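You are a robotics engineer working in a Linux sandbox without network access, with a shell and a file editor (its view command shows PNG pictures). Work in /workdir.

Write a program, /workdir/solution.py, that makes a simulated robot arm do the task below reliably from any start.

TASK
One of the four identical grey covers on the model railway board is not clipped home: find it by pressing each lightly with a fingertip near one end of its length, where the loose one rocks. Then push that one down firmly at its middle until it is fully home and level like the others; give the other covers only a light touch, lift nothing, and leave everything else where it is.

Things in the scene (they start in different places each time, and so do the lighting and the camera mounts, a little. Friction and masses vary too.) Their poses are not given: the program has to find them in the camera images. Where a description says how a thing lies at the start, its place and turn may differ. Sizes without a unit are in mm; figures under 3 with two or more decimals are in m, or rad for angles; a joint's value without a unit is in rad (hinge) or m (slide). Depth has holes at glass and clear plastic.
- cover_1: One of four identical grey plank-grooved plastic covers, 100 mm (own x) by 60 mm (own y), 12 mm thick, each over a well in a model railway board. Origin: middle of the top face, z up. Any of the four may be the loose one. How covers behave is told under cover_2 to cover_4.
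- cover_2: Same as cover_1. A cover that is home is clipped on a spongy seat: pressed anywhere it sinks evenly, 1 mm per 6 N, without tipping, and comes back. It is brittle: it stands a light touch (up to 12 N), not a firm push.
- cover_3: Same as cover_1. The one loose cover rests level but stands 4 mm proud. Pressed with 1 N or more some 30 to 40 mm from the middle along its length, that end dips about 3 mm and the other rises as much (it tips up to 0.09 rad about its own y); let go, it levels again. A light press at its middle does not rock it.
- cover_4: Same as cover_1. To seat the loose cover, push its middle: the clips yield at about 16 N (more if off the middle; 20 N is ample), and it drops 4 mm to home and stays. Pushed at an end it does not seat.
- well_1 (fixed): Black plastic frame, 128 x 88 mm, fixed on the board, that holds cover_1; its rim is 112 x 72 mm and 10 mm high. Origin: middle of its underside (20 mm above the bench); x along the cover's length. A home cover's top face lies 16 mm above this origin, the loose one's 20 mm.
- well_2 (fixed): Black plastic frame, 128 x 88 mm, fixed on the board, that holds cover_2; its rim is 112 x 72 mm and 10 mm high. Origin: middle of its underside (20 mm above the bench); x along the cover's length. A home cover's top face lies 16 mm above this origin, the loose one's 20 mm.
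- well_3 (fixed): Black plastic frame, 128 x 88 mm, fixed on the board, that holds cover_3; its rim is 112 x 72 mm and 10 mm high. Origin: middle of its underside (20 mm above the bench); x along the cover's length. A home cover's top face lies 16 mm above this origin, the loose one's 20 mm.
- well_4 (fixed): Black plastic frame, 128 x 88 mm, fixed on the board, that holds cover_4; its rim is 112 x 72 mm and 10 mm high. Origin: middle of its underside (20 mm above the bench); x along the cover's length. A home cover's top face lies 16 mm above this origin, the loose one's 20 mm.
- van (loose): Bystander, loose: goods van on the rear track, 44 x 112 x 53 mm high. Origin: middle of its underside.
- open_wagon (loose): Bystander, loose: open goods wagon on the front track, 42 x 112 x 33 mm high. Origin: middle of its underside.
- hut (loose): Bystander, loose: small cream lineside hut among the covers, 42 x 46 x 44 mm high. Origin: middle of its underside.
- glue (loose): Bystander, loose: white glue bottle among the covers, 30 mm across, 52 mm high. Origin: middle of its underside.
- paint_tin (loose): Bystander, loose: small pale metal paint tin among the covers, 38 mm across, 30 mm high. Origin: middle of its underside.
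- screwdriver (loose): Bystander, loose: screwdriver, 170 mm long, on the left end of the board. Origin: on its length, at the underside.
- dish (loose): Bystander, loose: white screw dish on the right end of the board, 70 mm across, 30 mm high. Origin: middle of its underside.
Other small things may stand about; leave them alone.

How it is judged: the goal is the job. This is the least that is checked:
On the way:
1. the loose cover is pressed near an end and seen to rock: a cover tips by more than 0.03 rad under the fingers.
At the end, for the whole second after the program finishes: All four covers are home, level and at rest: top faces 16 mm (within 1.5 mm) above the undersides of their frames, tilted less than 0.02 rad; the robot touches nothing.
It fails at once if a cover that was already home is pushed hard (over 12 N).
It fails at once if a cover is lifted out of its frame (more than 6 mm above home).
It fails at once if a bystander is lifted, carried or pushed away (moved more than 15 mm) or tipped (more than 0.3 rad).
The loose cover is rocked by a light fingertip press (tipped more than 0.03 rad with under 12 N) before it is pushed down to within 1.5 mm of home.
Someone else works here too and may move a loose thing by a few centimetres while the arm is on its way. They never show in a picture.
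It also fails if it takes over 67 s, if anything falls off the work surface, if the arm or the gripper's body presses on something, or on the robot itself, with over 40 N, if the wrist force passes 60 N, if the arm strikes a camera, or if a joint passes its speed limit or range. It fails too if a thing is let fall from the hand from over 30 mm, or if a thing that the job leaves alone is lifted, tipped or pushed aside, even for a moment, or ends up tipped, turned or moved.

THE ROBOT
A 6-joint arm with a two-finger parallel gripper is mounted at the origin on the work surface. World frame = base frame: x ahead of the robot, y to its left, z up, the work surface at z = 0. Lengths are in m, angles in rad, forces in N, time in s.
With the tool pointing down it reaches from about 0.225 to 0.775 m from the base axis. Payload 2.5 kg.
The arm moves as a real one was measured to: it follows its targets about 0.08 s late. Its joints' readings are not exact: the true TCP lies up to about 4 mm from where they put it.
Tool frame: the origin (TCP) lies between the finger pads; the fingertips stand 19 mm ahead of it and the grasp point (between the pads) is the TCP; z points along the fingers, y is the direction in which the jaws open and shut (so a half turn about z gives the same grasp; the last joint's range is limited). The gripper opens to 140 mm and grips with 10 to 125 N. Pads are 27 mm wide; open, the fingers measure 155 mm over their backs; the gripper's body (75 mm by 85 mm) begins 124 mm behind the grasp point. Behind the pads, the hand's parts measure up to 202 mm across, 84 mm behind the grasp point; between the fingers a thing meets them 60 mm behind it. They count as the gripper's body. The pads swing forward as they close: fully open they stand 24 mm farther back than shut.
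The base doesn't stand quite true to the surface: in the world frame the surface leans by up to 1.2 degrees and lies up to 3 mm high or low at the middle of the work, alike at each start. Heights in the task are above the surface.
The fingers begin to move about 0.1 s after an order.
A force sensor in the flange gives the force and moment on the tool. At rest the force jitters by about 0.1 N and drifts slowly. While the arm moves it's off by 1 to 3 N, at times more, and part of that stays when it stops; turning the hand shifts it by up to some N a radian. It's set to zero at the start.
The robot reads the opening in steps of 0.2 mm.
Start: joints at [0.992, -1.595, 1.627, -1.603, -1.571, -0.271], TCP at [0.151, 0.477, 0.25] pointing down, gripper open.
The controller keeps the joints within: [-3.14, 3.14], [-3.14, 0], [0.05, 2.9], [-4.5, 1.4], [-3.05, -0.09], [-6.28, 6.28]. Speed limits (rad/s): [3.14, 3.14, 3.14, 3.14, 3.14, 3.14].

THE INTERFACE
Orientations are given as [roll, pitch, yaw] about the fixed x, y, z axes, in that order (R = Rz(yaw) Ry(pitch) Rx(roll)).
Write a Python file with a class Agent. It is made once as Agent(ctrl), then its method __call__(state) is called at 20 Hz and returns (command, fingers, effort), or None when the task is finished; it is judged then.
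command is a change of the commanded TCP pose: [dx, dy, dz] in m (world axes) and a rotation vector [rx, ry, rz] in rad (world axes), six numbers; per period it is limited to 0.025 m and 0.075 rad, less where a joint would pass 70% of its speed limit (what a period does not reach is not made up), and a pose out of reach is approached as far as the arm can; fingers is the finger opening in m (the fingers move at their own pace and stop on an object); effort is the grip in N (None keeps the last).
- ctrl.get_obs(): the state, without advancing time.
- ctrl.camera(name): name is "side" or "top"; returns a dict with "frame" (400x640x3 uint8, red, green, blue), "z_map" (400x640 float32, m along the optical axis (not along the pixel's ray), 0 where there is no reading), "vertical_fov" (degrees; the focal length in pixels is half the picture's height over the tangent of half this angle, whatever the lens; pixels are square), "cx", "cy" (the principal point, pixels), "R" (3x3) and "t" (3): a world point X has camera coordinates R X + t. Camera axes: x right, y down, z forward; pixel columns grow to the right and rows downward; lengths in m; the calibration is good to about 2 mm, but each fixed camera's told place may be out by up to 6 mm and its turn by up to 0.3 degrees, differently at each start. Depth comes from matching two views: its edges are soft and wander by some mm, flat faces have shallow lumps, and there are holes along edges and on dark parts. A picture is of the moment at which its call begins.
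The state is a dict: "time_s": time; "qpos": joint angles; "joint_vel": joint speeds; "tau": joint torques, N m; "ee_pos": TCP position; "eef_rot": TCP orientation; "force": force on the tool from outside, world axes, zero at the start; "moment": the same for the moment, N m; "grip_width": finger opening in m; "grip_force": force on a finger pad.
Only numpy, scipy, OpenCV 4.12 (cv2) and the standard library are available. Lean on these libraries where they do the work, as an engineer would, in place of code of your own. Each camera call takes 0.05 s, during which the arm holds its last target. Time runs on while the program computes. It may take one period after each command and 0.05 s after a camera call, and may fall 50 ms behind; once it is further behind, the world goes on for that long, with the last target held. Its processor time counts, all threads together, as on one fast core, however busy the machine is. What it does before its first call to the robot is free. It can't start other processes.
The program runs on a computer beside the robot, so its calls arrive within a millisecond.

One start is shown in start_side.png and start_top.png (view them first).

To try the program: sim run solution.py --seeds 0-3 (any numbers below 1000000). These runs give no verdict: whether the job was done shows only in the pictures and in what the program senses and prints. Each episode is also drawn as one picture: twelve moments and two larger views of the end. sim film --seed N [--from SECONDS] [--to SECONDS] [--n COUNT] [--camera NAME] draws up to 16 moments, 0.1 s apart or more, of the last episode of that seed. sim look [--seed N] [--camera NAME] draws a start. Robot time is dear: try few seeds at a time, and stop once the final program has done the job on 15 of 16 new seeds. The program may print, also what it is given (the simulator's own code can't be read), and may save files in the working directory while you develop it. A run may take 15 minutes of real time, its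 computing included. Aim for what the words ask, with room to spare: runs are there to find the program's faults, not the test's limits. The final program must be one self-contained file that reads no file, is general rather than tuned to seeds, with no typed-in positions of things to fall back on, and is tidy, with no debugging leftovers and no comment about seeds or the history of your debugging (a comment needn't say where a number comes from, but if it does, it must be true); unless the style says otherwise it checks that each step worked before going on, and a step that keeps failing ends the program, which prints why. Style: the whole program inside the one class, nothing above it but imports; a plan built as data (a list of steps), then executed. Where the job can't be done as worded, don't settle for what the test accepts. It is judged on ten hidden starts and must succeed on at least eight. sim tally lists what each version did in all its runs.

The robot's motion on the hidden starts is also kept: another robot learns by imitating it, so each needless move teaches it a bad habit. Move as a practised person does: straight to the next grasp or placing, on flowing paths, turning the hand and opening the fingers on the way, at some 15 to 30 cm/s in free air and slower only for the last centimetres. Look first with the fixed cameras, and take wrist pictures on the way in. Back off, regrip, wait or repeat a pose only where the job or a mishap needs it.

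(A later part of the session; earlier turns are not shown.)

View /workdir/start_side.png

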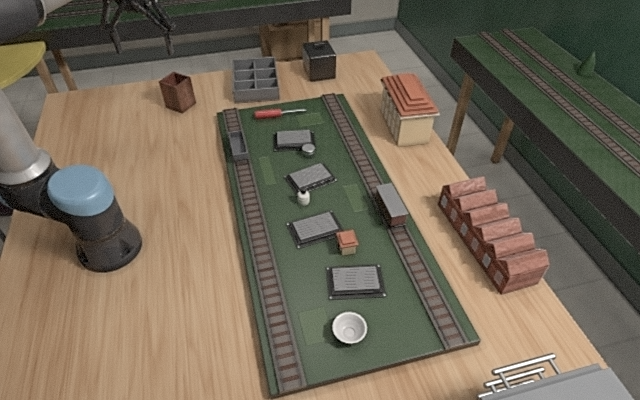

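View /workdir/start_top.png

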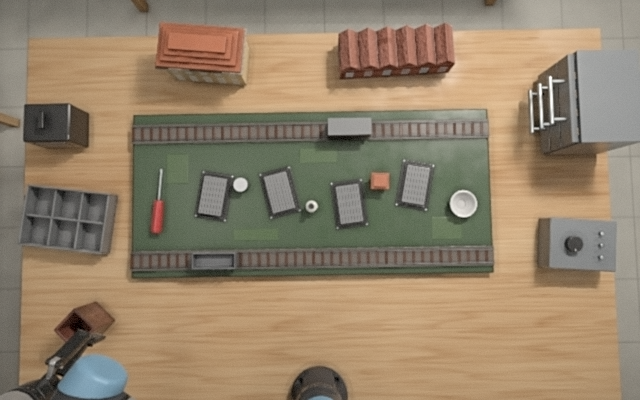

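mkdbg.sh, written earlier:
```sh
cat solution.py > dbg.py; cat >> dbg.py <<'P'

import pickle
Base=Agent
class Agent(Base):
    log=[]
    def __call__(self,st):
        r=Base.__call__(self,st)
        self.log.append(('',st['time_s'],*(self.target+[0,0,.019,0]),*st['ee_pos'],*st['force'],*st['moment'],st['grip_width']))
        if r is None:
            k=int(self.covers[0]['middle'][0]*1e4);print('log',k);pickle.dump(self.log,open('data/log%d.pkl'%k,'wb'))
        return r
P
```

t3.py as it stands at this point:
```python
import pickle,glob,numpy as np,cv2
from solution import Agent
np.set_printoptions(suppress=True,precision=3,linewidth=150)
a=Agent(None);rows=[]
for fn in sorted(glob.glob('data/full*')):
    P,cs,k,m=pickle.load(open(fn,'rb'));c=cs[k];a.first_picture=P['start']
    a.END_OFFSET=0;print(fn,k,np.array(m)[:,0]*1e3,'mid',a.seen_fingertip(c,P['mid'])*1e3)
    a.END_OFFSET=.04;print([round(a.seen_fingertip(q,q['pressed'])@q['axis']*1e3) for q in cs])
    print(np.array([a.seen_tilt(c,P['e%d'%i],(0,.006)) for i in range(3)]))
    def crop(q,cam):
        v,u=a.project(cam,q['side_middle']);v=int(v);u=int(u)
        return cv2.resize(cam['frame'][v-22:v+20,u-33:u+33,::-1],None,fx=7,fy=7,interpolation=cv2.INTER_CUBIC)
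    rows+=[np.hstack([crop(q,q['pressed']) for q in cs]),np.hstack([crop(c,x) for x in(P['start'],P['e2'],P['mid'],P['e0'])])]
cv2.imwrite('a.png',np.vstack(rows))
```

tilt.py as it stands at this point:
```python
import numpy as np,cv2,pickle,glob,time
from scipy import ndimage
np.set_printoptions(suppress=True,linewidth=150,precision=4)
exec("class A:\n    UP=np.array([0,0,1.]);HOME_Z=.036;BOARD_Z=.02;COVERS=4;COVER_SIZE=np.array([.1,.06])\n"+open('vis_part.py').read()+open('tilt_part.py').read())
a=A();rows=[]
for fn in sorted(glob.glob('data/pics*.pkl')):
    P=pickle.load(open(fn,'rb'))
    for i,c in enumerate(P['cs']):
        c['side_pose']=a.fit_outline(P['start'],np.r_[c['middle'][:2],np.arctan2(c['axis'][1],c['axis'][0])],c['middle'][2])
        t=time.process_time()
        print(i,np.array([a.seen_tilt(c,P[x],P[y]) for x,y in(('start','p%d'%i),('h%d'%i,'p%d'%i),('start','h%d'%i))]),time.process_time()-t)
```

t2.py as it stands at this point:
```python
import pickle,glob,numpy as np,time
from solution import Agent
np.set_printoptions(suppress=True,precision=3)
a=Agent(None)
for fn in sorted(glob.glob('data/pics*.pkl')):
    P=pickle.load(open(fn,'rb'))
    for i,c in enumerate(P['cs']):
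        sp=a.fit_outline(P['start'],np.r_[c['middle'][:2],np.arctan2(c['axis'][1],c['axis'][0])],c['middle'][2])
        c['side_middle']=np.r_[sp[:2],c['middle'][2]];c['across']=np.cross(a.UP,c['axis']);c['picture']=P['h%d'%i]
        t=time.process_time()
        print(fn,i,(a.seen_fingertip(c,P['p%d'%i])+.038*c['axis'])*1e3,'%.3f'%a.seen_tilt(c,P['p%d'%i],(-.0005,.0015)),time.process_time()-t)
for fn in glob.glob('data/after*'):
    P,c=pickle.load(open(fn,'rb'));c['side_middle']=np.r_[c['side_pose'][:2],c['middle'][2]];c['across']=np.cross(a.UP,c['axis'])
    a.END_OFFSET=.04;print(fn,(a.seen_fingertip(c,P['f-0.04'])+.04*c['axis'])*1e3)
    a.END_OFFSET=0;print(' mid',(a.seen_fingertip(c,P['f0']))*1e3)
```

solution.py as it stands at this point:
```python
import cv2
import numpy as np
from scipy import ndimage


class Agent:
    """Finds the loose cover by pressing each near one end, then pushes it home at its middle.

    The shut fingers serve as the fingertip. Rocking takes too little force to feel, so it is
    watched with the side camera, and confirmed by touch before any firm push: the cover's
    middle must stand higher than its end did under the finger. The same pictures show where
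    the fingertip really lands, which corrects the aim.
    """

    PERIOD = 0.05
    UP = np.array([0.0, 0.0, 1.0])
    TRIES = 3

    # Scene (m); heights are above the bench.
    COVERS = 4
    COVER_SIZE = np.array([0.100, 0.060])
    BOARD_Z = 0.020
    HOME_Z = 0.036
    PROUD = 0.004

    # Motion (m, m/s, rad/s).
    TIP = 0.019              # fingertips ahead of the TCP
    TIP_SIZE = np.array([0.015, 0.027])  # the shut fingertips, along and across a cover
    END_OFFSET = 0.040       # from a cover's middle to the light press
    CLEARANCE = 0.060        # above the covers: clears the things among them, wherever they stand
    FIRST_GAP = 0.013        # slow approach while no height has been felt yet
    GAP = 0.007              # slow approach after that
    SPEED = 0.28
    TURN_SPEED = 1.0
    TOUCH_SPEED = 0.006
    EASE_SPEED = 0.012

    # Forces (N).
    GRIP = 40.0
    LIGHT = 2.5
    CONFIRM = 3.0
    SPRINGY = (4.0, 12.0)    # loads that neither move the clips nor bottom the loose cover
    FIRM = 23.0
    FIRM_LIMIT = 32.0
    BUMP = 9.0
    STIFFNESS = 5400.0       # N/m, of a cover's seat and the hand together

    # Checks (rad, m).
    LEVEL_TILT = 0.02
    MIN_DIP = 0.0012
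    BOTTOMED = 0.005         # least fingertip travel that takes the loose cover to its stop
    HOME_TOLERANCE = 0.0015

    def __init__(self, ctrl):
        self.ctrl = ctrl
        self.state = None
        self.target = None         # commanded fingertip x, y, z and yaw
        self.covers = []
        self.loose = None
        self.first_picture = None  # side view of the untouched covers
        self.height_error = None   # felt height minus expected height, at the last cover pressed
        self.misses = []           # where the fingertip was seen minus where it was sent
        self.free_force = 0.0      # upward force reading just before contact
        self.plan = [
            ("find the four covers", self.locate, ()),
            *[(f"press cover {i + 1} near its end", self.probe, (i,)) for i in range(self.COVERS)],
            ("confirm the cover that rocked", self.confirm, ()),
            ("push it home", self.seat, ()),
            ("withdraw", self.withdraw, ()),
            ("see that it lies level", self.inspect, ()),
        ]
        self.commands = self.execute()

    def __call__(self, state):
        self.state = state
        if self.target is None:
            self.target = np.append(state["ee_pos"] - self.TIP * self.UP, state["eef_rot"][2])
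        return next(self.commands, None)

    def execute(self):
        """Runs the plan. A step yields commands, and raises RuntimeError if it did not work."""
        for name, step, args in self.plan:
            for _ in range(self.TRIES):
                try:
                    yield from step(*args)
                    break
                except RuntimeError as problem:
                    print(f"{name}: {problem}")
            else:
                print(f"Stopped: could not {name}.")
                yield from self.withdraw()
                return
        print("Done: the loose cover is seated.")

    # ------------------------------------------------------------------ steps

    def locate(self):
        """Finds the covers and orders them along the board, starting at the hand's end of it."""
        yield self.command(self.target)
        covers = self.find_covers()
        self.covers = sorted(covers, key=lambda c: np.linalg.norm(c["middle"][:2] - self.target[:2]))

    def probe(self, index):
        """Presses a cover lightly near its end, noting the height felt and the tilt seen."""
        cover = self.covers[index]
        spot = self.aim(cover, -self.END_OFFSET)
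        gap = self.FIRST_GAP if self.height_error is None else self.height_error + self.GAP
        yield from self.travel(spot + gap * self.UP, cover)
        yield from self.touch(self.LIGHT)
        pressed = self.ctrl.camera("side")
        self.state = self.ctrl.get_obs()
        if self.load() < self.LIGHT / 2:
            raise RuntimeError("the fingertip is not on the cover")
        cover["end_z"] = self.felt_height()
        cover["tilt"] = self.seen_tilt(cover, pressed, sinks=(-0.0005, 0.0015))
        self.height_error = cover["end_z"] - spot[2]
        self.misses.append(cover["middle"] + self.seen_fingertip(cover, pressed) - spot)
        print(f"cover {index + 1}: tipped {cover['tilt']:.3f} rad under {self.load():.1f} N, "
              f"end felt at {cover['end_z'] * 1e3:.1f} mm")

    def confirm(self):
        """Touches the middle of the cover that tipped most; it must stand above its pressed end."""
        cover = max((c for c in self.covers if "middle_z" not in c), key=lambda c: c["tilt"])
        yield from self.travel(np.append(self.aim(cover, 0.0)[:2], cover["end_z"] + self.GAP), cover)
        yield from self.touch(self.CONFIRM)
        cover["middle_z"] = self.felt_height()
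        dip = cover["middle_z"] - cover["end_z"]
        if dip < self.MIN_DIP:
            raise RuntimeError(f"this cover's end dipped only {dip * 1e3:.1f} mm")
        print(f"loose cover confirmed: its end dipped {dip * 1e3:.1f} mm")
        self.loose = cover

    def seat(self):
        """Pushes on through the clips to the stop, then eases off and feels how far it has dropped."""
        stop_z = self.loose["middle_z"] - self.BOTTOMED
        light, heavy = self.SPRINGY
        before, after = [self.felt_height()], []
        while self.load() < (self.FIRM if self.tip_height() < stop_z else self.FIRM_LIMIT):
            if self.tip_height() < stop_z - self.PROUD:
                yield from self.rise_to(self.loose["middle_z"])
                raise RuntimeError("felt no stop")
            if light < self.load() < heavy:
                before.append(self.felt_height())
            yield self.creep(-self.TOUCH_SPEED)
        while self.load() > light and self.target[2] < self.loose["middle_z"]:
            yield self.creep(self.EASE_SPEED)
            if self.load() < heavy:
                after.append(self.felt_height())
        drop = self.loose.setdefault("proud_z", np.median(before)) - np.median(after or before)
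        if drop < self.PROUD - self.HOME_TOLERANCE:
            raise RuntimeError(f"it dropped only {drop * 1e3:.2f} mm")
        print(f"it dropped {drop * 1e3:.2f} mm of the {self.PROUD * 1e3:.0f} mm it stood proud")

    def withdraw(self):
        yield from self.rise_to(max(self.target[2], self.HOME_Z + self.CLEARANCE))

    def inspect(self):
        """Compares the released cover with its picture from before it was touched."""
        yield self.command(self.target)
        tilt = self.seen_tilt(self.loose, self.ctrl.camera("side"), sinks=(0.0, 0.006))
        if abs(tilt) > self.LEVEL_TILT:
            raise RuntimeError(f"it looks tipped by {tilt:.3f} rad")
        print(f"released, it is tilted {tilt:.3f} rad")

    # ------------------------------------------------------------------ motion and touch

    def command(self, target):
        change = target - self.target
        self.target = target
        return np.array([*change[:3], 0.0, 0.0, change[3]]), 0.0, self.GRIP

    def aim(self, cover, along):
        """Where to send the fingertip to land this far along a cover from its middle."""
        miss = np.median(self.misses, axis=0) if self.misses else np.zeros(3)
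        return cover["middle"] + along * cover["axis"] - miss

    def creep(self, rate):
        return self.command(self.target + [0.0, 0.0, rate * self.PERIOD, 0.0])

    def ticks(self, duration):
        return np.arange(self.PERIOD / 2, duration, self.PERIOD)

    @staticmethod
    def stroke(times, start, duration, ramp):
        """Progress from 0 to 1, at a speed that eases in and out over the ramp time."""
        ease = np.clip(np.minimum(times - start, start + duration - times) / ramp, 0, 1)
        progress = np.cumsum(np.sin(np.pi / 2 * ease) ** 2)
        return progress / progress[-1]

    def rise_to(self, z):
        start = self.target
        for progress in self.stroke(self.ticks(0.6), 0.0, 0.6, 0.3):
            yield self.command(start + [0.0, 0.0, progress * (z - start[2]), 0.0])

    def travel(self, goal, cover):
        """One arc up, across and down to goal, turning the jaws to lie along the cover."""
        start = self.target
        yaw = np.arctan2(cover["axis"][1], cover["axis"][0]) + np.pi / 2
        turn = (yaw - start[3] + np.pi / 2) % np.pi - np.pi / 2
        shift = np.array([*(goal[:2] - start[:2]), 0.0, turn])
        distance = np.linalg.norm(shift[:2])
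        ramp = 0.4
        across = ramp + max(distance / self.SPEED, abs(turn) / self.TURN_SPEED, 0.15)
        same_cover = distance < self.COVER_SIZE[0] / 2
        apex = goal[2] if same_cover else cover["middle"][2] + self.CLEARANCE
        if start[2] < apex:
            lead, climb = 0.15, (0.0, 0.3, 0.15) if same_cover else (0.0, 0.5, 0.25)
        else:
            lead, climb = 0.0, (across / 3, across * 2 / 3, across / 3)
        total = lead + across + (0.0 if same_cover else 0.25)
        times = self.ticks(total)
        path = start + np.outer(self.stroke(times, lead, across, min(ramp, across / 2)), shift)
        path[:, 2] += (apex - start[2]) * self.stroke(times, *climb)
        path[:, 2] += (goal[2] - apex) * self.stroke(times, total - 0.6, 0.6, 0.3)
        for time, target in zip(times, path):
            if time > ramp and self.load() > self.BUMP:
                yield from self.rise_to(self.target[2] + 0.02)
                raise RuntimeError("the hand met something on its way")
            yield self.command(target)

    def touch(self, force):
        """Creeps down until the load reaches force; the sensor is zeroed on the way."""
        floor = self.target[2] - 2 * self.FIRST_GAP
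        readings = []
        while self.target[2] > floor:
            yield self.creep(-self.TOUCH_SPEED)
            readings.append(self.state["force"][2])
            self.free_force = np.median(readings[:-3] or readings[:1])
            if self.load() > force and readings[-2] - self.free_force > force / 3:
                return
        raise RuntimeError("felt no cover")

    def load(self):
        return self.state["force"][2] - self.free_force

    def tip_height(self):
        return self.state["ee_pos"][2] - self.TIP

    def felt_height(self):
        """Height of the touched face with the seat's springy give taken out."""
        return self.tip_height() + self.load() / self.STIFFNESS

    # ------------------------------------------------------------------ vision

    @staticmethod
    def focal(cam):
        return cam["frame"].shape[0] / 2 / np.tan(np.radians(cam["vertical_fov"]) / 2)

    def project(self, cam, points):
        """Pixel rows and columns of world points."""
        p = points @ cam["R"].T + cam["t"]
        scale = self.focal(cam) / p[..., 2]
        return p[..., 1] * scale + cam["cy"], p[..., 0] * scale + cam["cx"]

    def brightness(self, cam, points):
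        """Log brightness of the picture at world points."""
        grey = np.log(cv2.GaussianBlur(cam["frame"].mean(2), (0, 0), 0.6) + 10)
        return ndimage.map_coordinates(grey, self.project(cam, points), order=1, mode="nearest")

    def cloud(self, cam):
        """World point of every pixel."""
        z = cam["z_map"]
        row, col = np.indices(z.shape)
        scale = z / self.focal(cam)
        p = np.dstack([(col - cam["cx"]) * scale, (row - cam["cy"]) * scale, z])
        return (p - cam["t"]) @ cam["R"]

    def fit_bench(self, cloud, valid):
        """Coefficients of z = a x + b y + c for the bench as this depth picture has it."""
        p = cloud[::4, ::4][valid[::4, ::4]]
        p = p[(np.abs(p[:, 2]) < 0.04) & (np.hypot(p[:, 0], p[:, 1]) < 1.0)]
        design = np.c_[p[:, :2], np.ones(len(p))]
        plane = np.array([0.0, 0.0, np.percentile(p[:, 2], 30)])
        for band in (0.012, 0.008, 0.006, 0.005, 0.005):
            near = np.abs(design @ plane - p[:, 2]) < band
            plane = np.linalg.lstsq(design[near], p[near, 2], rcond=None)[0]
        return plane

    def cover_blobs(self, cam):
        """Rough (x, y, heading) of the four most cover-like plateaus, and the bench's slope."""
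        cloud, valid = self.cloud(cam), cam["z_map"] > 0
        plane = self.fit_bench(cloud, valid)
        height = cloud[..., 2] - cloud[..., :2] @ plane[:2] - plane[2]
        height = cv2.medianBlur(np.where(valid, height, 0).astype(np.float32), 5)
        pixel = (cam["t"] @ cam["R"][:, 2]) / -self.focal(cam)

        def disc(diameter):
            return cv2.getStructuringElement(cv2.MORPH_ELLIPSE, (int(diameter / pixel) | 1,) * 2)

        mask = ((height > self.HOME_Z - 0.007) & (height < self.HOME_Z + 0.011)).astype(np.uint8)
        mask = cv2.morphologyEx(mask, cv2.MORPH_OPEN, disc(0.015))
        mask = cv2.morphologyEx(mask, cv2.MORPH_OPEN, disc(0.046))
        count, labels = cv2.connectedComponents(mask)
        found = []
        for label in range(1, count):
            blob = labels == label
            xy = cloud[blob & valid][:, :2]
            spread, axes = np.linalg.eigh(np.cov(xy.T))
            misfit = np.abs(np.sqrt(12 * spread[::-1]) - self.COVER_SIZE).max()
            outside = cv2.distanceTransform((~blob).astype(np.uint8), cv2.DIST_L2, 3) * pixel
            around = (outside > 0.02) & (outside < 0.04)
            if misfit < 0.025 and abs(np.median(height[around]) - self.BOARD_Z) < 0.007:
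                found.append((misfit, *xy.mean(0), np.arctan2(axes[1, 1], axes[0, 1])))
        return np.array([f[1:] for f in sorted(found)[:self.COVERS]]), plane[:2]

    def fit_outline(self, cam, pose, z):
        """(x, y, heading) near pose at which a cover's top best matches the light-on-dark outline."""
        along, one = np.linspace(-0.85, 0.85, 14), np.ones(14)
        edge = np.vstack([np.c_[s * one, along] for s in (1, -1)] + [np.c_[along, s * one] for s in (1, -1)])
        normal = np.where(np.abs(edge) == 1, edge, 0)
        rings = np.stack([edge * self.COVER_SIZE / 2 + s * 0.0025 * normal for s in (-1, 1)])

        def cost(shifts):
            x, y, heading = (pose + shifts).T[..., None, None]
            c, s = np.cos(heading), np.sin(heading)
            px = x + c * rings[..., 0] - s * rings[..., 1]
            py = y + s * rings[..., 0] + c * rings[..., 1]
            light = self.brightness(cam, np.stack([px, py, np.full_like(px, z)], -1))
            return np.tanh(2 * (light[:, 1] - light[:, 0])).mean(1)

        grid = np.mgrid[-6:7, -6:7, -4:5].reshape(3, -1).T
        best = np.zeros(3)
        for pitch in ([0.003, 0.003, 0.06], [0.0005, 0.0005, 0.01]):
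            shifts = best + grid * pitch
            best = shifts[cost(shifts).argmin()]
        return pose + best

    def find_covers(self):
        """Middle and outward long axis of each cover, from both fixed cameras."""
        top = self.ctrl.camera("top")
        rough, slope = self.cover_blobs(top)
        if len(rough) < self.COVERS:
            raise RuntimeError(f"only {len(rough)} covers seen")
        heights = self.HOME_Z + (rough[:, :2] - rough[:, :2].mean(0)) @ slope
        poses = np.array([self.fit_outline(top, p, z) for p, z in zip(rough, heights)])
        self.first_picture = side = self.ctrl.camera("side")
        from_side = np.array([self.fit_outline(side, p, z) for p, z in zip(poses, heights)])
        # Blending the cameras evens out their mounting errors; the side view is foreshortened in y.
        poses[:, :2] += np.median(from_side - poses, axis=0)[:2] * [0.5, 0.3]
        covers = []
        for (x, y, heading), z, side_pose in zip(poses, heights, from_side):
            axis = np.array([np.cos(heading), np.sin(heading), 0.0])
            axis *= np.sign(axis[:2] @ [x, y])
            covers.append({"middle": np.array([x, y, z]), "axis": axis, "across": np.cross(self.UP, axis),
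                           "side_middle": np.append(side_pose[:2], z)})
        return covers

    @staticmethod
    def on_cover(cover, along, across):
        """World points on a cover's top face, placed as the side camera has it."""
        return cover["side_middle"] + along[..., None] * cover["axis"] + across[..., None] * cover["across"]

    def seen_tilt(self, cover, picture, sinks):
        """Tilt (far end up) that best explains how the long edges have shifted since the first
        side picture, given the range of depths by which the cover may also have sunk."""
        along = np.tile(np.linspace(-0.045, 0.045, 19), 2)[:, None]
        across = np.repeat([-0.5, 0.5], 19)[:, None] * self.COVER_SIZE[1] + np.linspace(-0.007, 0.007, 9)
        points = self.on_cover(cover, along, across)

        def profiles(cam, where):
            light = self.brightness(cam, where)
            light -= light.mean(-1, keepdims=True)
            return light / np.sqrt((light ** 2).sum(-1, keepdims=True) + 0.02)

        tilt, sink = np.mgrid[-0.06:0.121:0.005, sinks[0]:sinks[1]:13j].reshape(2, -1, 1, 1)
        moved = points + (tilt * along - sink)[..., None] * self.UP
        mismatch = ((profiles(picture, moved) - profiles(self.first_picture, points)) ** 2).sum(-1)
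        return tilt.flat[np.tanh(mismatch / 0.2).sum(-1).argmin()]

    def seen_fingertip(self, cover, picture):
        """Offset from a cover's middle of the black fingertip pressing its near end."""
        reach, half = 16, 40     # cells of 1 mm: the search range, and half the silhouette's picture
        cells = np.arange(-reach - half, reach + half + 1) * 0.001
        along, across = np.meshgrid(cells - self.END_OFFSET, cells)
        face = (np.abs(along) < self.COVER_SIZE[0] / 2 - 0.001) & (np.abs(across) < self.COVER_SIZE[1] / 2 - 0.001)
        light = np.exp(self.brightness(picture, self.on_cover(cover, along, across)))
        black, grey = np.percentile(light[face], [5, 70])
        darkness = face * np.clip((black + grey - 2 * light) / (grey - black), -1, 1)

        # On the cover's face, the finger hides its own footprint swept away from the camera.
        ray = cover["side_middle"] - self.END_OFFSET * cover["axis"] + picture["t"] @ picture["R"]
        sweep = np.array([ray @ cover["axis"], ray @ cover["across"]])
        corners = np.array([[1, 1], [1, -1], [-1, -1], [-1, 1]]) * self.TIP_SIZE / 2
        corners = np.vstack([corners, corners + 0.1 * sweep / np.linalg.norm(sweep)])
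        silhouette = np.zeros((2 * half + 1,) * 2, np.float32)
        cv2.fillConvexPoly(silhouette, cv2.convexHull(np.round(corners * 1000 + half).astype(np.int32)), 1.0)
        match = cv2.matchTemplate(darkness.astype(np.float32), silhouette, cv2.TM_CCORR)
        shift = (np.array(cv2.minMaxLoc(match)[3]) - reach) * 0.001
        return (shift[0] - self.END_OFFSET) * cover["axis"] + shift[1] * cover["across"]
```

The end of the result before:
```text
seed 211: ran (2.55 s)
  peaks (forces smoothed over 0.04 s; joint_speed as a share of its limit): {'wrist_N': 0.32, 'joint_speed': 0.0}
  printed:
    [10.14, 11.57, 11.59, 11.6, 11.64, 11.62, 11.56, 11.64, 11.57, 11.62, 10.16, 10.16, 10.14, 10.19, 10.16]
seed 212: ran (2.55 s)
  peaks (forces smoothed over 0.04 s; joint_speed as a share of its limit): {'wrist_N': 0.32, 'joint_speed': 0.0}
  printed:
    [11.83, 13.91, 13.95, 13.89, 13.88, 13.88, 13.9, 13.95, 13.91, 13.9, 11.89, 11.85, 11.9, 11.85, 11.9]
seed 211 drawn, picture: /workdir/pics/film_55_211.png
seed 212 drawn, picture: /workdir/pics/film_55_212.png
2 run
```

```bash
cd /workdir; python3 - <<'E'
s=open('solution.py').read()
def rep(a,b):
    global s
    assert s.count(a)==1,a
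    s=s.replace(a,b)
rep('''        yield self.command(self.target)
        covers = self.find_covers()
        self.covers = sorted(covers, key=lambda c: np.linalg.norm(c["middle"][:2] - self.target[:2]))
''','''        covers = self.find_covers()
        self.covers = sorted(covers, key=lambda c: np.linalg.norm(c["middle"][:2] - self.target[:2]))
        yield self.command(self.target)
''')
rep('''        pressed = self.ctrl.camera("side")
        self.state = self.ctrl.get_obs()
''','''        pressed = yield from self.still_picture()
''')
rep('''        yield self.command(self.target)
        tilt = self.seen_tilt(self.loose, self.ctrl.camera("side"), sinks=(0.0, 0.006))
''','''        released = yield from self.still_picture()
        tilt = self.seen_tilt(self.loose, released, sinks=(0.0, 0.006))
''')
rep('''    def load(self):''','''    def still_picture(self):
        """Side picture once the arm has caught up with its target; motion spoils the edges."""
        for _ in self.ticks(0.1):
            yield self.command(self.target)
        return self.ctrl.camera("side")

    def load(self):''')
rep('self.misses.append(cover["middle"] + self.seen_fingertip(cover, pressed) - spot)','self.misses.append(self.seen_miss(cover, pressed, spot))')
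s=s[:s.index('    def seen_fingertip')]+'''    def seen_miss(self, cover, picture, spot):
        """Offset of the black fingertip on a cover from the spot it was sent to.

        Only the part across the line of sight is taken: along it, the finger cannot be told
        from its shadow and reflection.
        """
        sent = cover["side_middle"] + spot - cover["middle"]
        away = (sent + picture["t"] @ picture["R"]) * [1, 1, 0]
        away /= np.linalg.norm(away)
        sideways = np.cross(away, self.UP)
        cell = 0.0005
        offsets = np.arange(-0.04, 0.04, cell)
        points = sent + offsets[:, None] * sideways + np.linspace(0.0, 0.016, 9)[:, None, None] * away
        local = (points - cover["side_middle"]) @ np.c_[cover["axis"], cover["across"]]
        face = (np.abs(local) < self.COVER_SIZE / 2 - 0.001).all(-1)
        light = np.exp(self.brightness(picture, points))
        black, grey = np.percentile(light[face], [10, 85])
        darkness = (face * np.clip((black + grey - 2 * light) / (grey - black), -1, 1)).sum(0)
        width = self.TIP_SIZE @ np.abs([sideways @ cover["axis"], sideways @ cover["across"]])
        match = ndimage.uniform_filter1d(darkness, int(width / cell) | 1)
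        return offsets[np.where(np.abs(offsets) < 0.016, match, -np.inf).argmax()] * sideways
'''
rep("    HOME_TOLERANCE = 0.0015\n","    HOME_TOLERANCE = 0.0015\n    FEEL_ERROR = 0.0002      # of a height difference felt with the fingertip\n")
rep("if drop < self.PROUD - self.HOME_TOLERANCE:","if drop + self.FEEL_ERROR < self.PROUD - self.HOME_TOLERANCE:")
open('solution.py','w').write(s)
import pickle,glob,numpy as np
from solution import Agent
np.set_printoptions(suppress=True,precision=1,linewidth=150)
a=Agent(None)
for fn in sorted(glob.glob('data/full*')):
    P,cs,k,m=pickle.load(open(fn,'rb'));o=[]
    for i,q in enumerate(cs):
        a.misses=m[:i];o.append(a.seen_miss(q,q['pressed'],a.aim(q,-.04))[0]*1e3)
    a.misses=m;print(fn,k,np.array(o),'mid',a.seen_miss(cs[k],P['mid'],a.aim(cs[k],0))*1e3,'old',np.median(m,0)*1e3)
for fn in sorted(glob.glob('data/pics*.pkl')):
    P=pickle.load(open(fn,'rb'));o=[]
    for i,c in enumerate(P['cs']):
        sp=a.fit_outline(P['start'],np.r_[c['middle'][:2],np.arctan2(c['axis'][1],c['axis'][0])],c['middle'][2])
        c['side_middle']=np.r_[sp[:2],c['middle'][2]];c['across']=np.cross(a.UP,c['axis'])
        o.append(a.seen_miss(c,P['p%d'%i],c['middle']-.038*c['axis'])[0]*1e3)
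    print(fn,np.array(o))
for fn in glob.glob('data/after*'):
    P,c=pickle.load(open(fn,'rb'));c['side_middle']=np.r_[c['side_pose'][:2],c['middle'][2]];c['across']=np.cross(a.UP,c['axis'])
    print(fn,[a.seen_miss(c,P['f%g'%d],c['middle']+d*c['axis'])*1e3 for d in(-.04,0,.04)])
E
```

```text
data/full4439.pkl 3 [-2.5  0.5  1.5  2. ] mid [ 1.  -0.2  0. ] old [1. 0. 0.]
data/full5229.pkl 0 [-3.5 -1.   4.4 -0.5] mid [-2.5  0.4 -0. ] old [0.6 4.2 0. ]
data/full5575.pkl 2 [4.  4.4 3.4 3.4] mid [ 4.9 -1.1  0. ] old [ -0.6 -18.5   0. ]
data/pics4417.pkl [0.5 3.5 3.5 1.5]
data/pics5914.pkl [3.9 5.3 5.8 4.2]
data/after6141.pkl [array([ 6.3, -1.4,  0. ]), array([ 7.3, -1.9,  0. ]), array([ 9.1, -2.7,  0. ])]
data/after4593.pkl [array([ 1.5, -0.2,  0. ]), array([ 1.5, -0.3,  0. ]), array([ 2.9, -0.8,  0. ])]
```

```bash
cd /workdir; python3 - <<'E'
s=open('solution.py').read()
def rep(a,b):
    global s
    assert s.count(a)==1,a
    s=s.replace(a,b)
rep('self.misses.append(self.seen_miss(cover, pressed, spot))','cover["miss"] = self.seen_miss(cover, pressed, spot)')
rep("        self.misses = []           # where the fingertip was seen minus where it was sent\n","")
rep('''        miss = np.median(self.misses, axis=0) if self.misses else np.zeros(3)
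        return cover["middle"] + along * cover["axis"] - miss
''','''        misses = [c["miss"] for c in self.covers if "miss" in c]
        usual = np.median(misses, axis=0) if misses else np.zeros(3)
        return cover["middle"] + along * cover["axis"] - (usual + cover.get("miss", usual)) / 2
''')
open('solution.py','w').write(s)
E
sim run solution.py --seeds 210-212 | grep -v drawn
```

```text
seed 210: ran (18.41 s, 0.21 s of it while the program computed)
  peaks (forces smoothed over 0.04 s; joint_speed as a share of its limit): {'wrist_N': 27.56, 'joint_speed': 0.31}
  printed:
    cover 1: tipped 0.025 rad under 4.2 N, end felt at 38.2 mm
    cover 2: tipped 0.010 rad under 4.7 N, end felt at 37.9 mm
    cover 3: tipped 0.010 rad under 5.2 N, end felt at 37.9 mm
    cover 4: tipped 0.070 rad under 4.2 N, end felt at 39.6 mm
    loose cover confirmed: its end dipped 2.6 mm
    it dropped 2.56 mm of the 4 mm it stood proud
    released, it is tilted 0.000 rad
    Done: the loose cover is seated.
seed 211: ran (20.56 s, 0.21 s of it while the program computed)
  peaks (forces smoothed over 0.04 s; joint_speed as a share of its limit): {'wrist_N': 26.87, 'joint_speed': 0.29}
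  printed:
    cover 1: tipped 0.105 rad under 4.0 N, end felt at 38.5 mm
    cover 2: tipped 0.005 rad under 4.9 N, end felt at 37.6 mm
    cover 3: tipped -0.005 rad under 4.4 N, end felt at 37.7 mm
    cover 4: tipped -0.010 rad under 4.1 N, end felt at 37.7 mm
    loose cover confirmed: its end dipped 3.2 mm
    it dropped 2.75 mm of the 4 mm it stood proud
    released, it is tilted 0.015 rad
    Done: the loose cover is seated.
seed 212: ran (19.31 s, 0.21 s of it while the program computed)
  peaks (forces smoothed over 0.04 s; joint_speed as a share of its limit): {'wrist_N': 26.43, 'joint_speed': 0.26}
  printed:
    cover 1: tipped 0.000 rad under 4.4 N, end felt at 37.7 mm
    cover 2: tipped -0.005 rad under 4.6 N, end felt at 37.5 mm
    cover 3: tipped 0.075 rad under 4.9 N, end felt at 38.4 mm
    cover 4: tipped -0.005 rad under 4.2 N, end felt at 37.6 mm
    loose cover confirmed: its end dipped 2.9 mm
    it dropped 2.63 mm of the 4 mm it stood proud
    released, it is tilted 0.000 rad
    Done: the loose cover is seated.
3 run
```

```bash
cd /workdir; cat solution.py > dbg.py; cat >> dbg.py <<'P'

Base=Agent
class Agent(Base):
    def __init__(self,ctrl):
        Base.__init__(self,ctrl);self.plan[6:]=[('m',self.exp,())]
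    def precise(self,tag,s=0):
        c=self.loose
        yield from self.travel(np.append(self.aim(c,s)[:2],c['middle_z']+.002),c)
        for i in range(6): yield self.command(self.target)
        f=[]
        for i in range(8):
            yield self.command(self.target);f.append(self.state['force'][2])
        self.free_force=np.mean(f)
        while self.load()<3: yield self.creep(-.006)
        h=[]
        for i in range(12):
            yield self.command(self.target);h.append(self.felt_height())
        print(tag,s,'%.2f'%(np.mean(h[4:])*1e3),'F %.1f'%self.load())
    def push(self,lim):
        while self.load()<lim: yield self.creep(-.005)
        for i in range(4): yield self.command(self.target)
        print('  z %.2f F %.1f'%(self.tip_height()*1e3,self.load()))
    def exp(self):
        yield from self.precise('before')
        yield from self.seat()
        yield from self.precise('after seat')
        yield from self.push(34)
        yield from self.precise('after hard')
        for s in(-.005,.005):
            yield from self.precise('at',s)
            yield from self.push(26)
            yield from self.precise('after')
        yield from self.withdraw()
P
sim run dbg.py --seeds 210
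```

```text
seed 210: ran (41.31 s, 0.21 s of it while the program computed)
  peaks (forces smoothed over 0.04 s; joint_speed as a share of its limit): {'wrist_N': 42.19, 'joint_speed': 0.31}
  printed:
    cover 1: tipped 0.025 rad under 4.2 N, end felt at 38.2 mm
    cover 2: tipped 0.010 rad under 4.7 N, end felt at 37.9 mm
    cover 3: tipped 0.010 rad under 5.2 N, end felt at 37.9 mm
    cover 4: tipped 0.070 rad under 4.2 N, end felt at 39.6 mm
    loose cover confirmed: its end dipped 2.6 mm
    before 0 42.20 F 4.4
    it dropped 2.58 mm of the 4 mm it stood proud
    after seat 0 39.79 F 4.7
      z 36.38 F 39.5
    after hard 0 39.61 F 5.0
    at -0.005 39.59 F 4.9
      z 36.42 F 30.5
    after 0 39.51 F 4.4
    at 0.005 39.63 F 5.1
      z 36.41 F 29.7
    after 0 39.58 F 4.9
    Done: the loose cover is seated.
seed 210 drawn, picture: /workdir/pics/film_59_210.png
1 run
```

```bash
cd /workdir; python3 - <<'E'
s=open('solution.py').read()
def rep(a,b):
    global s
    assert s.count(a)==1,a
    s=s.replace(a,b)
rep("FIRM = 23.0","FIRM = 27.0")
rep("    EASE_SPEED","    STOP_SPEED = 0.003       # against the stop, where the load builds quickly\n    EASE_SPEED")
rep('''                before.append(self.felt_height())
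            yield self.creep(-self.TOUCH_SPEED)
''','''                before.append(self.felt_height())
            yield self.creep(-self.STOP_SPEED if self.tip_height() < stop_z else -self.TOUCH_SPEED)
''')
d=open('dbg.py').read();d=d[d.index('\nBase=Agent'):]
d=d[:d.index("        for s in(-.005")]+"        yield from self.withdraw()\n"
open('solution.py','w').write(s);open('dbg.py','w').write(s+d)
E
sim run dbg.py --seeds 209,210 | grep -v 'cover [1-4]'
```

```text
seed 209: ran (29.66 s, 0.21 s of it while the program computed)
  peaks (forces smoothed over 0.04 s; joint_speed as a share of its limit): {'wrist_N': 41.56, 'joint_speed': 0.29}
  printed:
    loose cover confirmed: its end dipped 2.9 mm
    before 0 41.35 F 4.7
    it dropped 2.62 mm of the 4 mm it stood proud
    after seat 0 38.71 F 4.9
      z 35.49 F 38.0
    after hard 0 38.78 F 5.2
    Done: the loose cover is seated.
seed 210: ran (27.81 s, 0.21 s of it while the program computed)
  peaks (forces smoothed over 0.04 s; joint_speed as a share of its limit): {'wrist_N': 43.05, 'joint_speed': 0.31}
  printed:
    loose cover confirmed: its end dipped 2.6 mm
    before 0 42.20 F 4.4
    it dropped 2.56 mm of the 4 mm it stood proud
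    after seat 0 39.74 F 5.6
      z 36.36 F 39.9
    after hard 0 39.58 F 4.9
    Done: the loose cover is seated.
seed 209 drawn, picture: /workdir/pics/film_61_209.png
seed 210 drawn, picture: /workdir/pics/film_61_210.png
2 run
```

```bash
cd /workdir; sed -i 's/FIRM = 27.0/FIRM = 24.0/' solution.py; sim run solution.py --seeds 300-307 > f1.txt; grep -v drawn f1.txt
```

```text
seed 300: ran (18.84 s, 0.24 s of it while the program computed)
  peaks (forces smoothed over 0.04 s; joint_speed as a share of its limit): {'wrist_N': 27.24, 'joint_speed': 0.24}
  printed:
    cover 1: tipped 0.000 rad under 4.9 N, end felt at 37.5 mm
    cover 2: tipped 0.000 rad under 4.6 N, end felt at 37.1 mm
    cover 3: tipped -0.005 rad under 4.0 N, end felt at 37.3 mm
    cover 4: tipped 0.090 rad under 4.1 N, end felt at 38.4 mm
    loose cover confirmed: its end dipped 3.0 mm
    it dropped 2.87 mm of the 4 mm it stood proud
    released, it is tilted 0.010 rad
    Done: the loose cover is seated.
seed 301: ran (20.18 s, 0.23 s of it while the program computed)
  peaks (forces smoothed over 0.04 s; joint_speed as a share of its limit): {'wrist_N': 26.18, 'joint_speed': 0.25}
  printed:
    cover 1: tipped -0.005 rad under 3.9 N, end felt at 37.6 mm
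    cover 2: tipped 0.085 rad under 3.9 N, end felt at 38.6 mm
    cover 3: tipped 0.010 rad under 4.9 N, end felt at 37.6 mm
    cover 4: tipped 0.005 rad under 4.4 N, end felt at 37.6 mm
    loose cover confirmed: its end dipped 2.8 mm
    it dropped 2.66 mm of the 4 mm it stood proud
    released, it is tilted 0.000 rad
    Done: the loose cover is seated.
seed 302: ran (20.47 s, 0.23 s of it while the program computed)
  peaks (forces smoothed over 0.04 s; joint_speed as a share of its limit): {'wrist_N': 26.13, 'joint_speed': 0.36}
  printed:
    cover 1: tipped 0.065 rad under 4.6 N, end felt at 39.5 mm
    cover 2: tipped -0.005 rad under 4.6 N, end felt at 37.9 mm
    cover 3: tipped 0.000 rad under 3.9 N, end felt at 37.8 mm
    cover 4: tipped -0.010 rad under 5.2 N, end felt at 38.1 mm
    loose cover confirmed: its end dipped 2.6 mm
    it dropped 2.69 mm of the 4 mm it stood proud
    released, it is tilted -0.015 rad
    Done: the loose cover is seated.
seed 303: ran (19.19 s, 0.24 s of it while the program computed)
  peaks (forces smoothed over 0.04 s; joint_speed as a share of its limit): {'wrist_N': 27.52, 'joint_speed': 0.29}
  printed:
    cover 1: tipped 0.010 rad under 4.4 N, end felt at 38.2 mm
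    cover 2: tipped 0.005 rad under 5.0 N, end felt at 37.8 mm
    cover 3: tipped 0.090 rad under 4.4 N, end felt at 39.0 mm
    cover 4: tipped 0.005 rad under 4.3 N, end felt at 37.9 mm
    loose cover confirmed: its end dipped 2.9 mm
    it dropped 2.69 mm of the 4 mm it stood proud
    released, it is tilted 0.000 rad
    Done: the loose cover is seated.
seed 304: ran (20.82 s, 0.22 s of it while the program computed)
  peaks (forces smoothed over 0.04 s; joint_speed as a share of its limit): {'wrist_N': 27.69, 'joint_speed': 0.31}
  printed:
    cover 1: tipped 0.075 rad under 3.8 N, end felt at 38.7 mm
    cover 2: tipped -0.020 rad under 4.7 N, end felt at 37.2 mm
    cover 3: tipped -0.005 rad under 3.7 N, end felt at 37.3 mm
    cover 4: tipped -0.005 rad under 3.9 N, end felt at 37.5 mm
    loose cover confirmed: its end dipped 2.9 mm
    it dropped 2.90 mm of the 4 mm it stood proud
    released, it is tilted -0.005 rad
    Done: the loose cover is seated.
seed 305: ran (19.38 s, 0.23 s of it while the program computed)
  peaks (forces smoothed over 0.04 s; joint_speed as a share of its limit): {'wrist_N': 27.77, 'joint_speed': 0.26}
  printed:
    cover 1: tipped -0.005 rad under 4.4 N, end felt at 37.6 mm
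    cover 2: tipped 0.005 rad under 3.5 N, end felt at 37.4 mm
    cover 3: tipped 0.080 rad under 4.9 N, end felt at 38.3 mm
    cover 4: tipped -0.005 rad under 4.4 N, end felt at 37.2 mm
    loose cover confirmed: its end dipped 2.9 mm
    it dropped 2.57 mm of the 4 mm it stood proud
    released, it is tilted 0.000 rad
    Done: the loose cover is seated.
seed 306: ran (20.07 s, 0.23 s of it while the program computed)
  peaks (forces smoothed over 0.04 s; joint_speed as a share of its limit): {'wrist_N': 28.08, 'joint_speed': 0.39}
  printed:
    cover 1: tipped 0.065 rad under 3.7 N, end felt at 39.1 mm
    cover 2: tipped -0.010 rad under 3.5 N, end felt at 37.8 mm
    cover 3: tipped 0.025 rad under 5.1 N, end felt at 37.9 mm
    cover 4: tipped 0.005 rad under 3.9 N, end felt at 37.8 mm
    loose cover confirmed: its end dipped 3.3 mm
    it dropped 3.10 mm of the 4 mm it stood proud
    released, it is tilted 0.010 rad
    Done: the loose cover is seated.
seed 307: ran (18.64 s, 0.24 s of it while the program computed)
  peaks (forces smoothed over 0.04 s; joint_speed as a share of its limit): {'wrist_N': 27.69, 'joint_speed': 0.32}
  printed:
    cover 1: tipped -0.010 rad under 4.4 N, end felt at 37.6 mm
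    cover 2: tipped 0.000 rad under 4.2 N, end felt at 37.3 mm
    cover 3: tipped 0.010 rad under 4.0 N, end felt at 37.4 mm
    cover 4: tipped 0.085 rad under 4.2 N, end felt at 38.8 mm
    loose cover confirmed: its end dipped 2.8 mm
    it dropped 2.87 mm of the 4 mm it stood proud
    released, it is tilted 0.005 rad
    Done: the loose cover is seated.
8 run
```

```bash
cd /workdir; sim run solution.py --seeds 308-315 > f2.txt; cat f2.txt; sim tally | tail -1; sed -n 1,175p solution.py
```

```text
seed 308: ran (20.48 s, 0.23 s of it while the program computed)
  peaks (forces smoothed over 0.04 s; joint_speed as a share of its limit): {'wrist_N': 26.75, 'joint_speed': 0.3}
  printed:
    cover 1: tipped 0.045 rad under 4.3 N, end felt at 38.8 mm
    cover 2: tipped -0.005 rad under 4.2 N, end felt at 37.5 mm
    cover 3: tipped -0.005 rad under 3.7 N, end felt at 37.4 mm
    cover 4: tipped 0.005 rad under 4.1 N, end felt at 37.6 mm
    loose cover confirmed: its end dipped 3.1 mm
    it dropped 2.70 mm of the 4 mm it stood proud
    released, it is tilted -0.010 rad
    Done: the loose cover is seated.
seed 309: ran (20.83 s, 0.23 s of it while the program computed)
  peaks (forces smoothed over 0.04 s; joint_speed as a share of its limit): {'wrist_N': 28.24, 'joint_speed': 0.26}
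  printed:
    cover 1: tipped 0.090 rad under 3.8 N, end felt at 39.3 mm
    cover 2: tipped -0.010 rad under 4.2 N, end felt at 37.6 mm
    cover 3: tipped 0.015 rad under 3.5 N, end felt at 37.4 mm
    cover 4: tipped 0.005 rad under 3.9 N, end felt at 37.7 mm
    loose cover confirmed: its end dipped 2.7 mm
    it dropped 2.95 mm of the 4 mm it stood proud
    released, it is tilted 0.000 rad
    Done: the loose cover is seated.
seed 310: ran (20.03 s, 0.23 s of it while the program computed)
  peaks (forces smoothed over 0.04 s; joint_speed as a share of its limit): {'wrist_N': 26.24, 'joint_speed': 0.28}
  printed:
    cover 1: tipped 0.005 rad under 4.9 N, end felt at 37.9 mm
    cover 2: tipped 0.005 rad under 4.7 N, end felt at 37.8 mm
    cover 3: tipped 0.080 rad under 4.2 N, end felt at 38.6 mm
    cover 4: tipped 0.010 rad under 4.4 N, end felt at 37.9 mm
    loose cover confirmed: its end dipped 2.8 mm
    it dropped 2.56 mm of the 4 mm it stood proud
    see that it lies level: it looks tipped by 0.030 rad
    see that it lies level: it looks tipped by 0.030 rad
    see that it lies level: it looks tipped by 0.025 rad
    Stopped: could not see that it lies level.
seed 311: ran (20.07 s, 0.23 s of it while the program computed)
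  peaks (forces smoothed over 0.04 s; joint_speed as a share of its limit): {'wrist_N': 28.71, 'joint_speed': 0.39}
  printed:
    cover 1: tipped 0.080 rad under 4.3 N, end felt at 39.5 mm
    cover 2: tipped 0.005 rad under 4.0 N, end felt at 38.1 mm
    cover 3: tipped 0.005 rad under 3.9 N, end felt at 37.8 mm
    cover 4: tipped 0.000 rad under 4.8 N, end felt at 38.0 mm
    loose cover confirmed: its end dipped 3.0 mm
    it dropped 2.96 mm of the 4 mm it stood proud
    released, it is tilted 0.000 rad
    Done: the loose cover is seated.
seed 312: ran (20.94 s, 0.19 s of it while the program computed)
  peaks (forces smoothed over 0.04 s; joint_speed as a share of its limit): {'wrist_N': 27.36, 'joint_speed': 0.24}
  printed:
    cover 1: tipped 0.075 rad under 4.7 N, end felt at 38.4 mm
    cover 2: tipped 0.005 rad under 4.7 N, end felt at 37.3 mm
    cover 3: tipped -0.005 rad under 4.1 N, end felt at 37.2 mm
    cover 4: tipped -0.005 rad under 3.9 N, end felt at 37.3 mm
    loose cover confirmed: its end dipped 3.0 mm
    it dropped 2.74 mm of the 4 mm it stood proud
    released, it is tilted -0.005 rad
    Done: the loose cover is seated.
seed 313: ran (19.86 s, 0.21 s of it while the program computed)
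  peaks (forces smoothed over 0.04 s; joint_speed as a share of its limit): {'wrist_N': 26.68, 'joint_speed': 0.28}
  printed:
    cover 1: tipped 0.005 rad under 4.1 N, end felt at 37.9 mm
    cover 2: tipped 0.080 rad under 3.9 N, end felt at 38.3 mm
    cover 3: tipped 0.010 rad under 4.9 N, end felt at 37.6 mm
    cover 4: tipped 0.010 rad under 4.2 N, end felt at 37.6 mm
    loose cover confirmed: its end dipped 3.0 mm
    it dropped 2.61 mm of the 4 mm it stood proud
    released, it is tilted 0.000 rad
    Done: the loose cover is seated.
seed 314: ran (20.26 s, 0.21 s of it while the program computed)
  peaks (forces smoothed over 0.04 s; joint_speed as a share of its limit): {'wrist_N': 26.72, 'joint_speed': 0.27}
  printed:
    cover 1: tipped 0.000 rad under 4.4 N, end felt at 37.5 mm
    cover 2: tipped 0.080 rad under 4.3 N, end felt at 38.6 mm
    cover 3: tipped 0.000 rad under 3.6 N, end felt at 37.2 mm
    cover 4: tipped 0.005 rad under 3.9 N, end felt at 37.6 mm
    loose cover confirmed: its end dipped 2.8 mm
    it dropped 2.90 mm of the 4 mm it stood proud
    released, it is tilted -0.010 rad
    Done: the loose cover is seated.
seed 315: ran (19.07 s, 0.22 s of it while the program computed)
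  peaks (forces smoothed over 0.04 s; joint_speed as a share of its limit): {'wrist_N': 27.46, 'joint_speed': 0.3}
  printed:
    cover 1: tipped 0.015 rad under 4.0 N, end felt at 38.0 mm
    cover 2: tipped 0.005 rad under 4.0 N, end felt at 37.7 mm
    cover 3: tipped 0.065 rad under 4.5 N, end felt at 38.9 mm
    cover 4: tipped 0.005 rad under 4.9 N, end felt at 37.8 mm
    loose cover confirmed: its end dipped 3.1 mm
    it dropped 2.81 mm of the 4 mm it stood proud
    released, it is tilted -0.005 rad
    Done: the loose cover is seated.
seed 308 drawn, picture: /workdir/pics/film_77_308.png
seed 309 drawn, picture: /workdir/pics/film_77_309.png
seed 310 drawn, picture: /workdir/pics/film_77_310.png
seed 311 drawn, picture: /workdir/pics/film_77_311.png
seed 312 drawn, picture: /workdir/pics/film_77_312.png
seed 313 drawn, picture: /workdir/pics/film_77_313.png
seed 314 drawn, picture: /workdir/pics/film_77_314.png
seed 315 drawn, picture: /workdir/pics/film_77_315.png
8 run
version 18, solution.py as it stands: 16 runs, on seeds 300-315; peak wrist force 29 N, highest fall 0 mm, largest shift of a thing to be left alone 0 mm
import cv2
import numpy as np
from scipy import ndimage


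class Agent:
    """Finds the loose cover by pressing each near one end, then pushes it home at its middle.

    The shut fingers serve as the fingertip. Rocking takes too little force to feel, so it is
    watched with the side camera, and confirmed by touch before any firm push: the cover's
    middle must stand higher than its end did under the finger. The same pictures show where
    the fingertip really lands, which corrects the aim.
    """

    PERIOD = 0.05
    UP = np.array([0.0, 0.0, 1.0])
    TRIES = 3

    # Scene (m); heights are above the bench.
    COVERS = 4
    COVER_SIZE = np.array([0.100, 0.060])
    BOARD_Z = 0.020
    HOME_Z = 0.036
    PROUD = 0.004

    # Motion (m, m/s, rad/s).
    TIP = 0.019              # fingertips ahead of the TCP
    TIP_SIZE = np.array([0.015, 0.027])  # the shut fingertips, along and across a cover
    END_OFFSET = 0.040       # from a cover's middle to the light press
    CLEARANCE = 0.060        # above the covers: clears the things among them, wherever they stand
    FIRST_GAP = 0.013        # slow approach while no height has been felt yet
    GAP = 0.007              # slow approach after that
    SPEED = 0.28
    TURN_SPEED = 1.0
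    TOUCH_SPEED = 0.006
    STOP_SPEED = 0.003       # against the stop, where the load builds quickly
    EASE_SPEED = 0.012

    # Forces (N).
    GRIP = 40.0
    LIGHT = 2.5
    CONFIRM = 3.0
    SPRINGY = (4.0, 12.0)    # loads that neither move the clips nor bottom the loose cover
    FIRM = 24.0
    FIRM_LIMIT = 32.0
    BUMP = 9.0
    STIFFNESS = 5400.0       # N/m, of a cover's seat and the hand together

    # Checks (rad, m).
    LEVEL_TILT = 0.02
    MIN_DIP = 0.0012
    BOTTOMED = 0.005         # least fingertip travel that takes the loose cover to its stop
    HOME_TOLERANCE = 0.0015
    FEEL_ERROR = 0.0002      # of a height difference felt with the fingertip

    def __init__(self, ctrl):
        self.ctrl = ctrl
        self.state = None
        self.target = None         # commanded fingertip x, y, z and yaw
        self.covers = []
        self.loose = None
        self.first_picture = None  # side view of the untouched covers
        self.height_error = None   # felt height minus expected height, at the last cover pressed
        self.free_force = 0.0      # upward force reading just before contact
        self.plan = [
            ("find the four covers", self.locate, ()),
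            *[(f"press cover {i + 1} near its end", self.probe, (i,)) for i in range(self.COVERS)],
            ("confirm the cover that rocked", self.confirm, ()),
            ("push it home", self.seat, ()),
            ("withdraw", self.withdraw, ()),
            ("see that it lies level", self.inspect, ()),
        ]
        self.commands = self.execute()

    def __call__(self, state):
        self.state = state
        if self.target is None:
            self.target = np.append(state["ee_pos"] - self.TIP * self.UP, state["eef_rot"][2])
        return next(self.commands, None)

    def execute(self):
        """Runs the plan. A step yields commands, and raises RuntimeError if it did not work."""
        for name, step, args in self.plan:
            for _ in range(self.TRIES):
                try:
                    yield from step(*args)
                    break
                except RuntimeError as problem:
                    print(f"{name}: {problem}")
            else:
                print(f"Stopped: could not {name}.")
                yield from self.withdraw()
                return
        print("Done: the loose cover is seated.")

    # ------------------------------------------------------------------ steps

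    def locate(self):
        """Finds the covers and orders them along the board, starting at the hand's end of it."""
        covers = self.find_covers()
        self.covers = sorted(covers, key=lambda c: np.linalg.norm(c["middle"][:2] - self.target[:2]))
        yield self.command(self.target)

    def probe(self, index):
        """Presses a cover lightly near its end, noting the height felt and the tilt seen."""
        cover = self.covers[index]
        spot = self.aim(cover, -self.END_OFFSET)
        gap = self.FIRST_GAP if self.height_error is None else self.height_error + self.GAP
        yield from self.travel(spot + gap * self.UP, cover)
        yield from self.touch(self.LIGHT)
        pressed = yield from self.still_picture()
        if self.load() < self.LIGHT / 2:
            raise RuntimeError("the fingertip is not on the cover")
        cover["end_z"] = self.felt_height()
        cover["tilt"] = self.seen_tilt(cover, pressed, sinks=(-0.0005, 0.0015))
        self.height_error = cover["end_z"] - spot[2]
        cover["miss"] = self.seen_miss(cover, pressed, spot)
        print(f"cover {index + 1}: tipped {cover['tilt']:.3f} rad under {self.load():.1f} N, "
              f"end felt at {cover['end_z'] * 1e3:.1f} mm")

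    def confirm(self):
        """Touches the middle of the cover that tipped most; it must stand above its pressed end."""
        cover = max((c for c in self.covers if "middle_z" not in c), key=lambda c: c["tilt"])
        yield from self.travel(np.append(self.aim(cover, 0.0)[:2], cover["end_z"] + self.GAP), cover)
        yield from self.touch(self.CONFIRM)
        cover["middle_z"] = self.felt_height()
        dip = cover["middle_z"] - cover["end_z"]
        if dip < self.MIN_DIP:
            raise RuntimeError(f"this cover's end dipped only {dip * 1e3:.1f} mm")
        print(f"loose cover confirmed: its end dipped {dip * 1e3:.1f} mm")
        self.loose = cover

    def seat(self):
        """Pushes on through the clips to the stop, then eases off and feels how far it has dropped."""
        stop_z = self.loose["middle_z"] - self.BOTTOMED
        light, heavy = self.SPRINGY
        before, after = [self.felt_height()], []
        while self.load() < (self.FIRM if self.tip_height() < stop_z else self.FIRM_LIMIT):
            if self.tip_height() < stop_z - self.PROUD:
                yield from self.rise_to(self.loose["middle_z"])
                raise RuntimeError("felt no stop")
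            if light < self.load() < heavy:
                before.append(self.felt_height())
            yield self.creep(-self.STOP_SPEED if self.tip_height() < stop_z else -self.TOUCH_SPEED)
        while self.load() > light and self.target[2] < self.loose["middle_z"]:
            yield self.creep(self.EASE_SPEED)
            if self.load() < heavy:
                after.append(self.felt_height())
        drop = self.loose.setdefault("proud_z", np.median(before)) - np.median(after or before)
        if drop + self.FEEL_ERROR < self.PROUD - self.HOME_TOLERANCE:
            raise RuntimeError(f"it dropped only {drop * 1e3:.2f} mm")
        print(f"it dropped {drop * 1e3:.2f} mm of the {self.PROUD * 1e3:.0f} mm it stood proud")

    def withdraw(self):
        yield from self.rise_to(max(self.target[2], self.HOME_Z + self.CLEARANCE))

    def inspect(self):
        """Compares the released cover with its picture from before it was touched."""
        released = yield from self.still_picture()
        tilt = self.seen_tilt(self.loose, released, sinks=(0.0, 0.006))
        if abs(tilt) > self.LEVEL_TILT:
            raise RuntimeError(f"it looks tipped by {tilt:.3f} rad")
        print(f"released, it is tilted {tilt:.3f} rad")

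    # ------------------------------------------------------------------ motion and touch

    def command(self, target):
        change = target - self.target
        self.target = target
        return np.array([*change[:3], 0.0, 0.0, change[3]]), 0.0, self.GRIP

    def aim(self, cover, along):
        """Where to send the fingertip to land this far along a cover from its middle."""
        misses = [c["miss"] for c in self.covers if "miss" in c]
        usual = np.median(misses, axis=0) if misses else np.zeros(3)
```

View /workdir/pics/film_77_310.png

```bash
cd /workdir; mkdir -p dev; mv grab.py viz.py per.py off.py exp*.py vis_part.py tilt*.py head.py t2.py t3.py plot.py dbg.py mkdbg.sh a.png b.png *.txt data dev/; rm -rf __pycache__; ls
```

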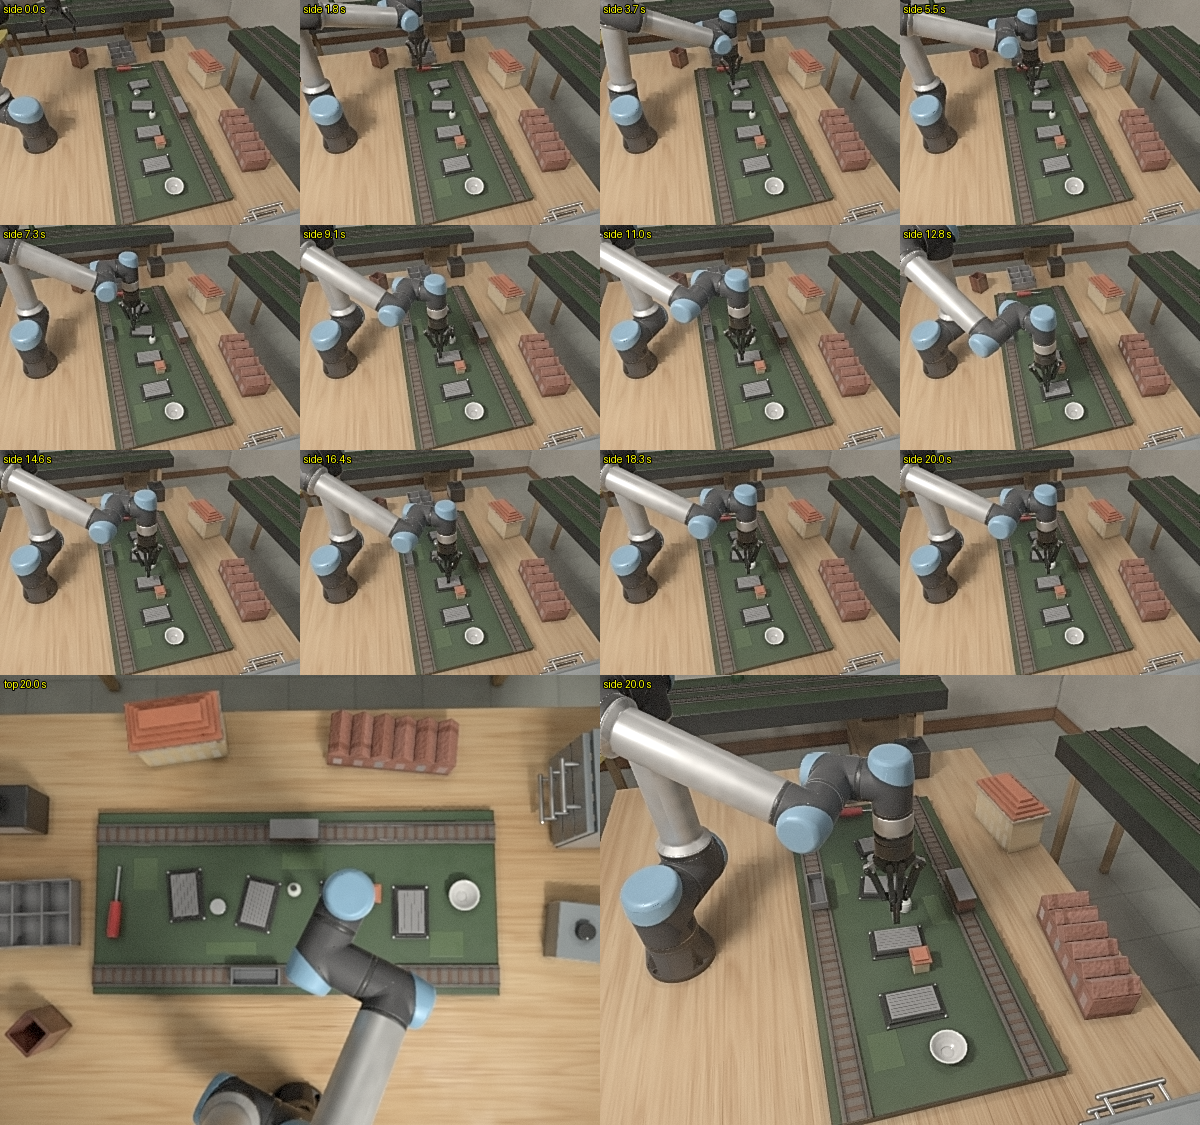

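```text
dev
pics
solution.py
start_side.png
start_top.png
```

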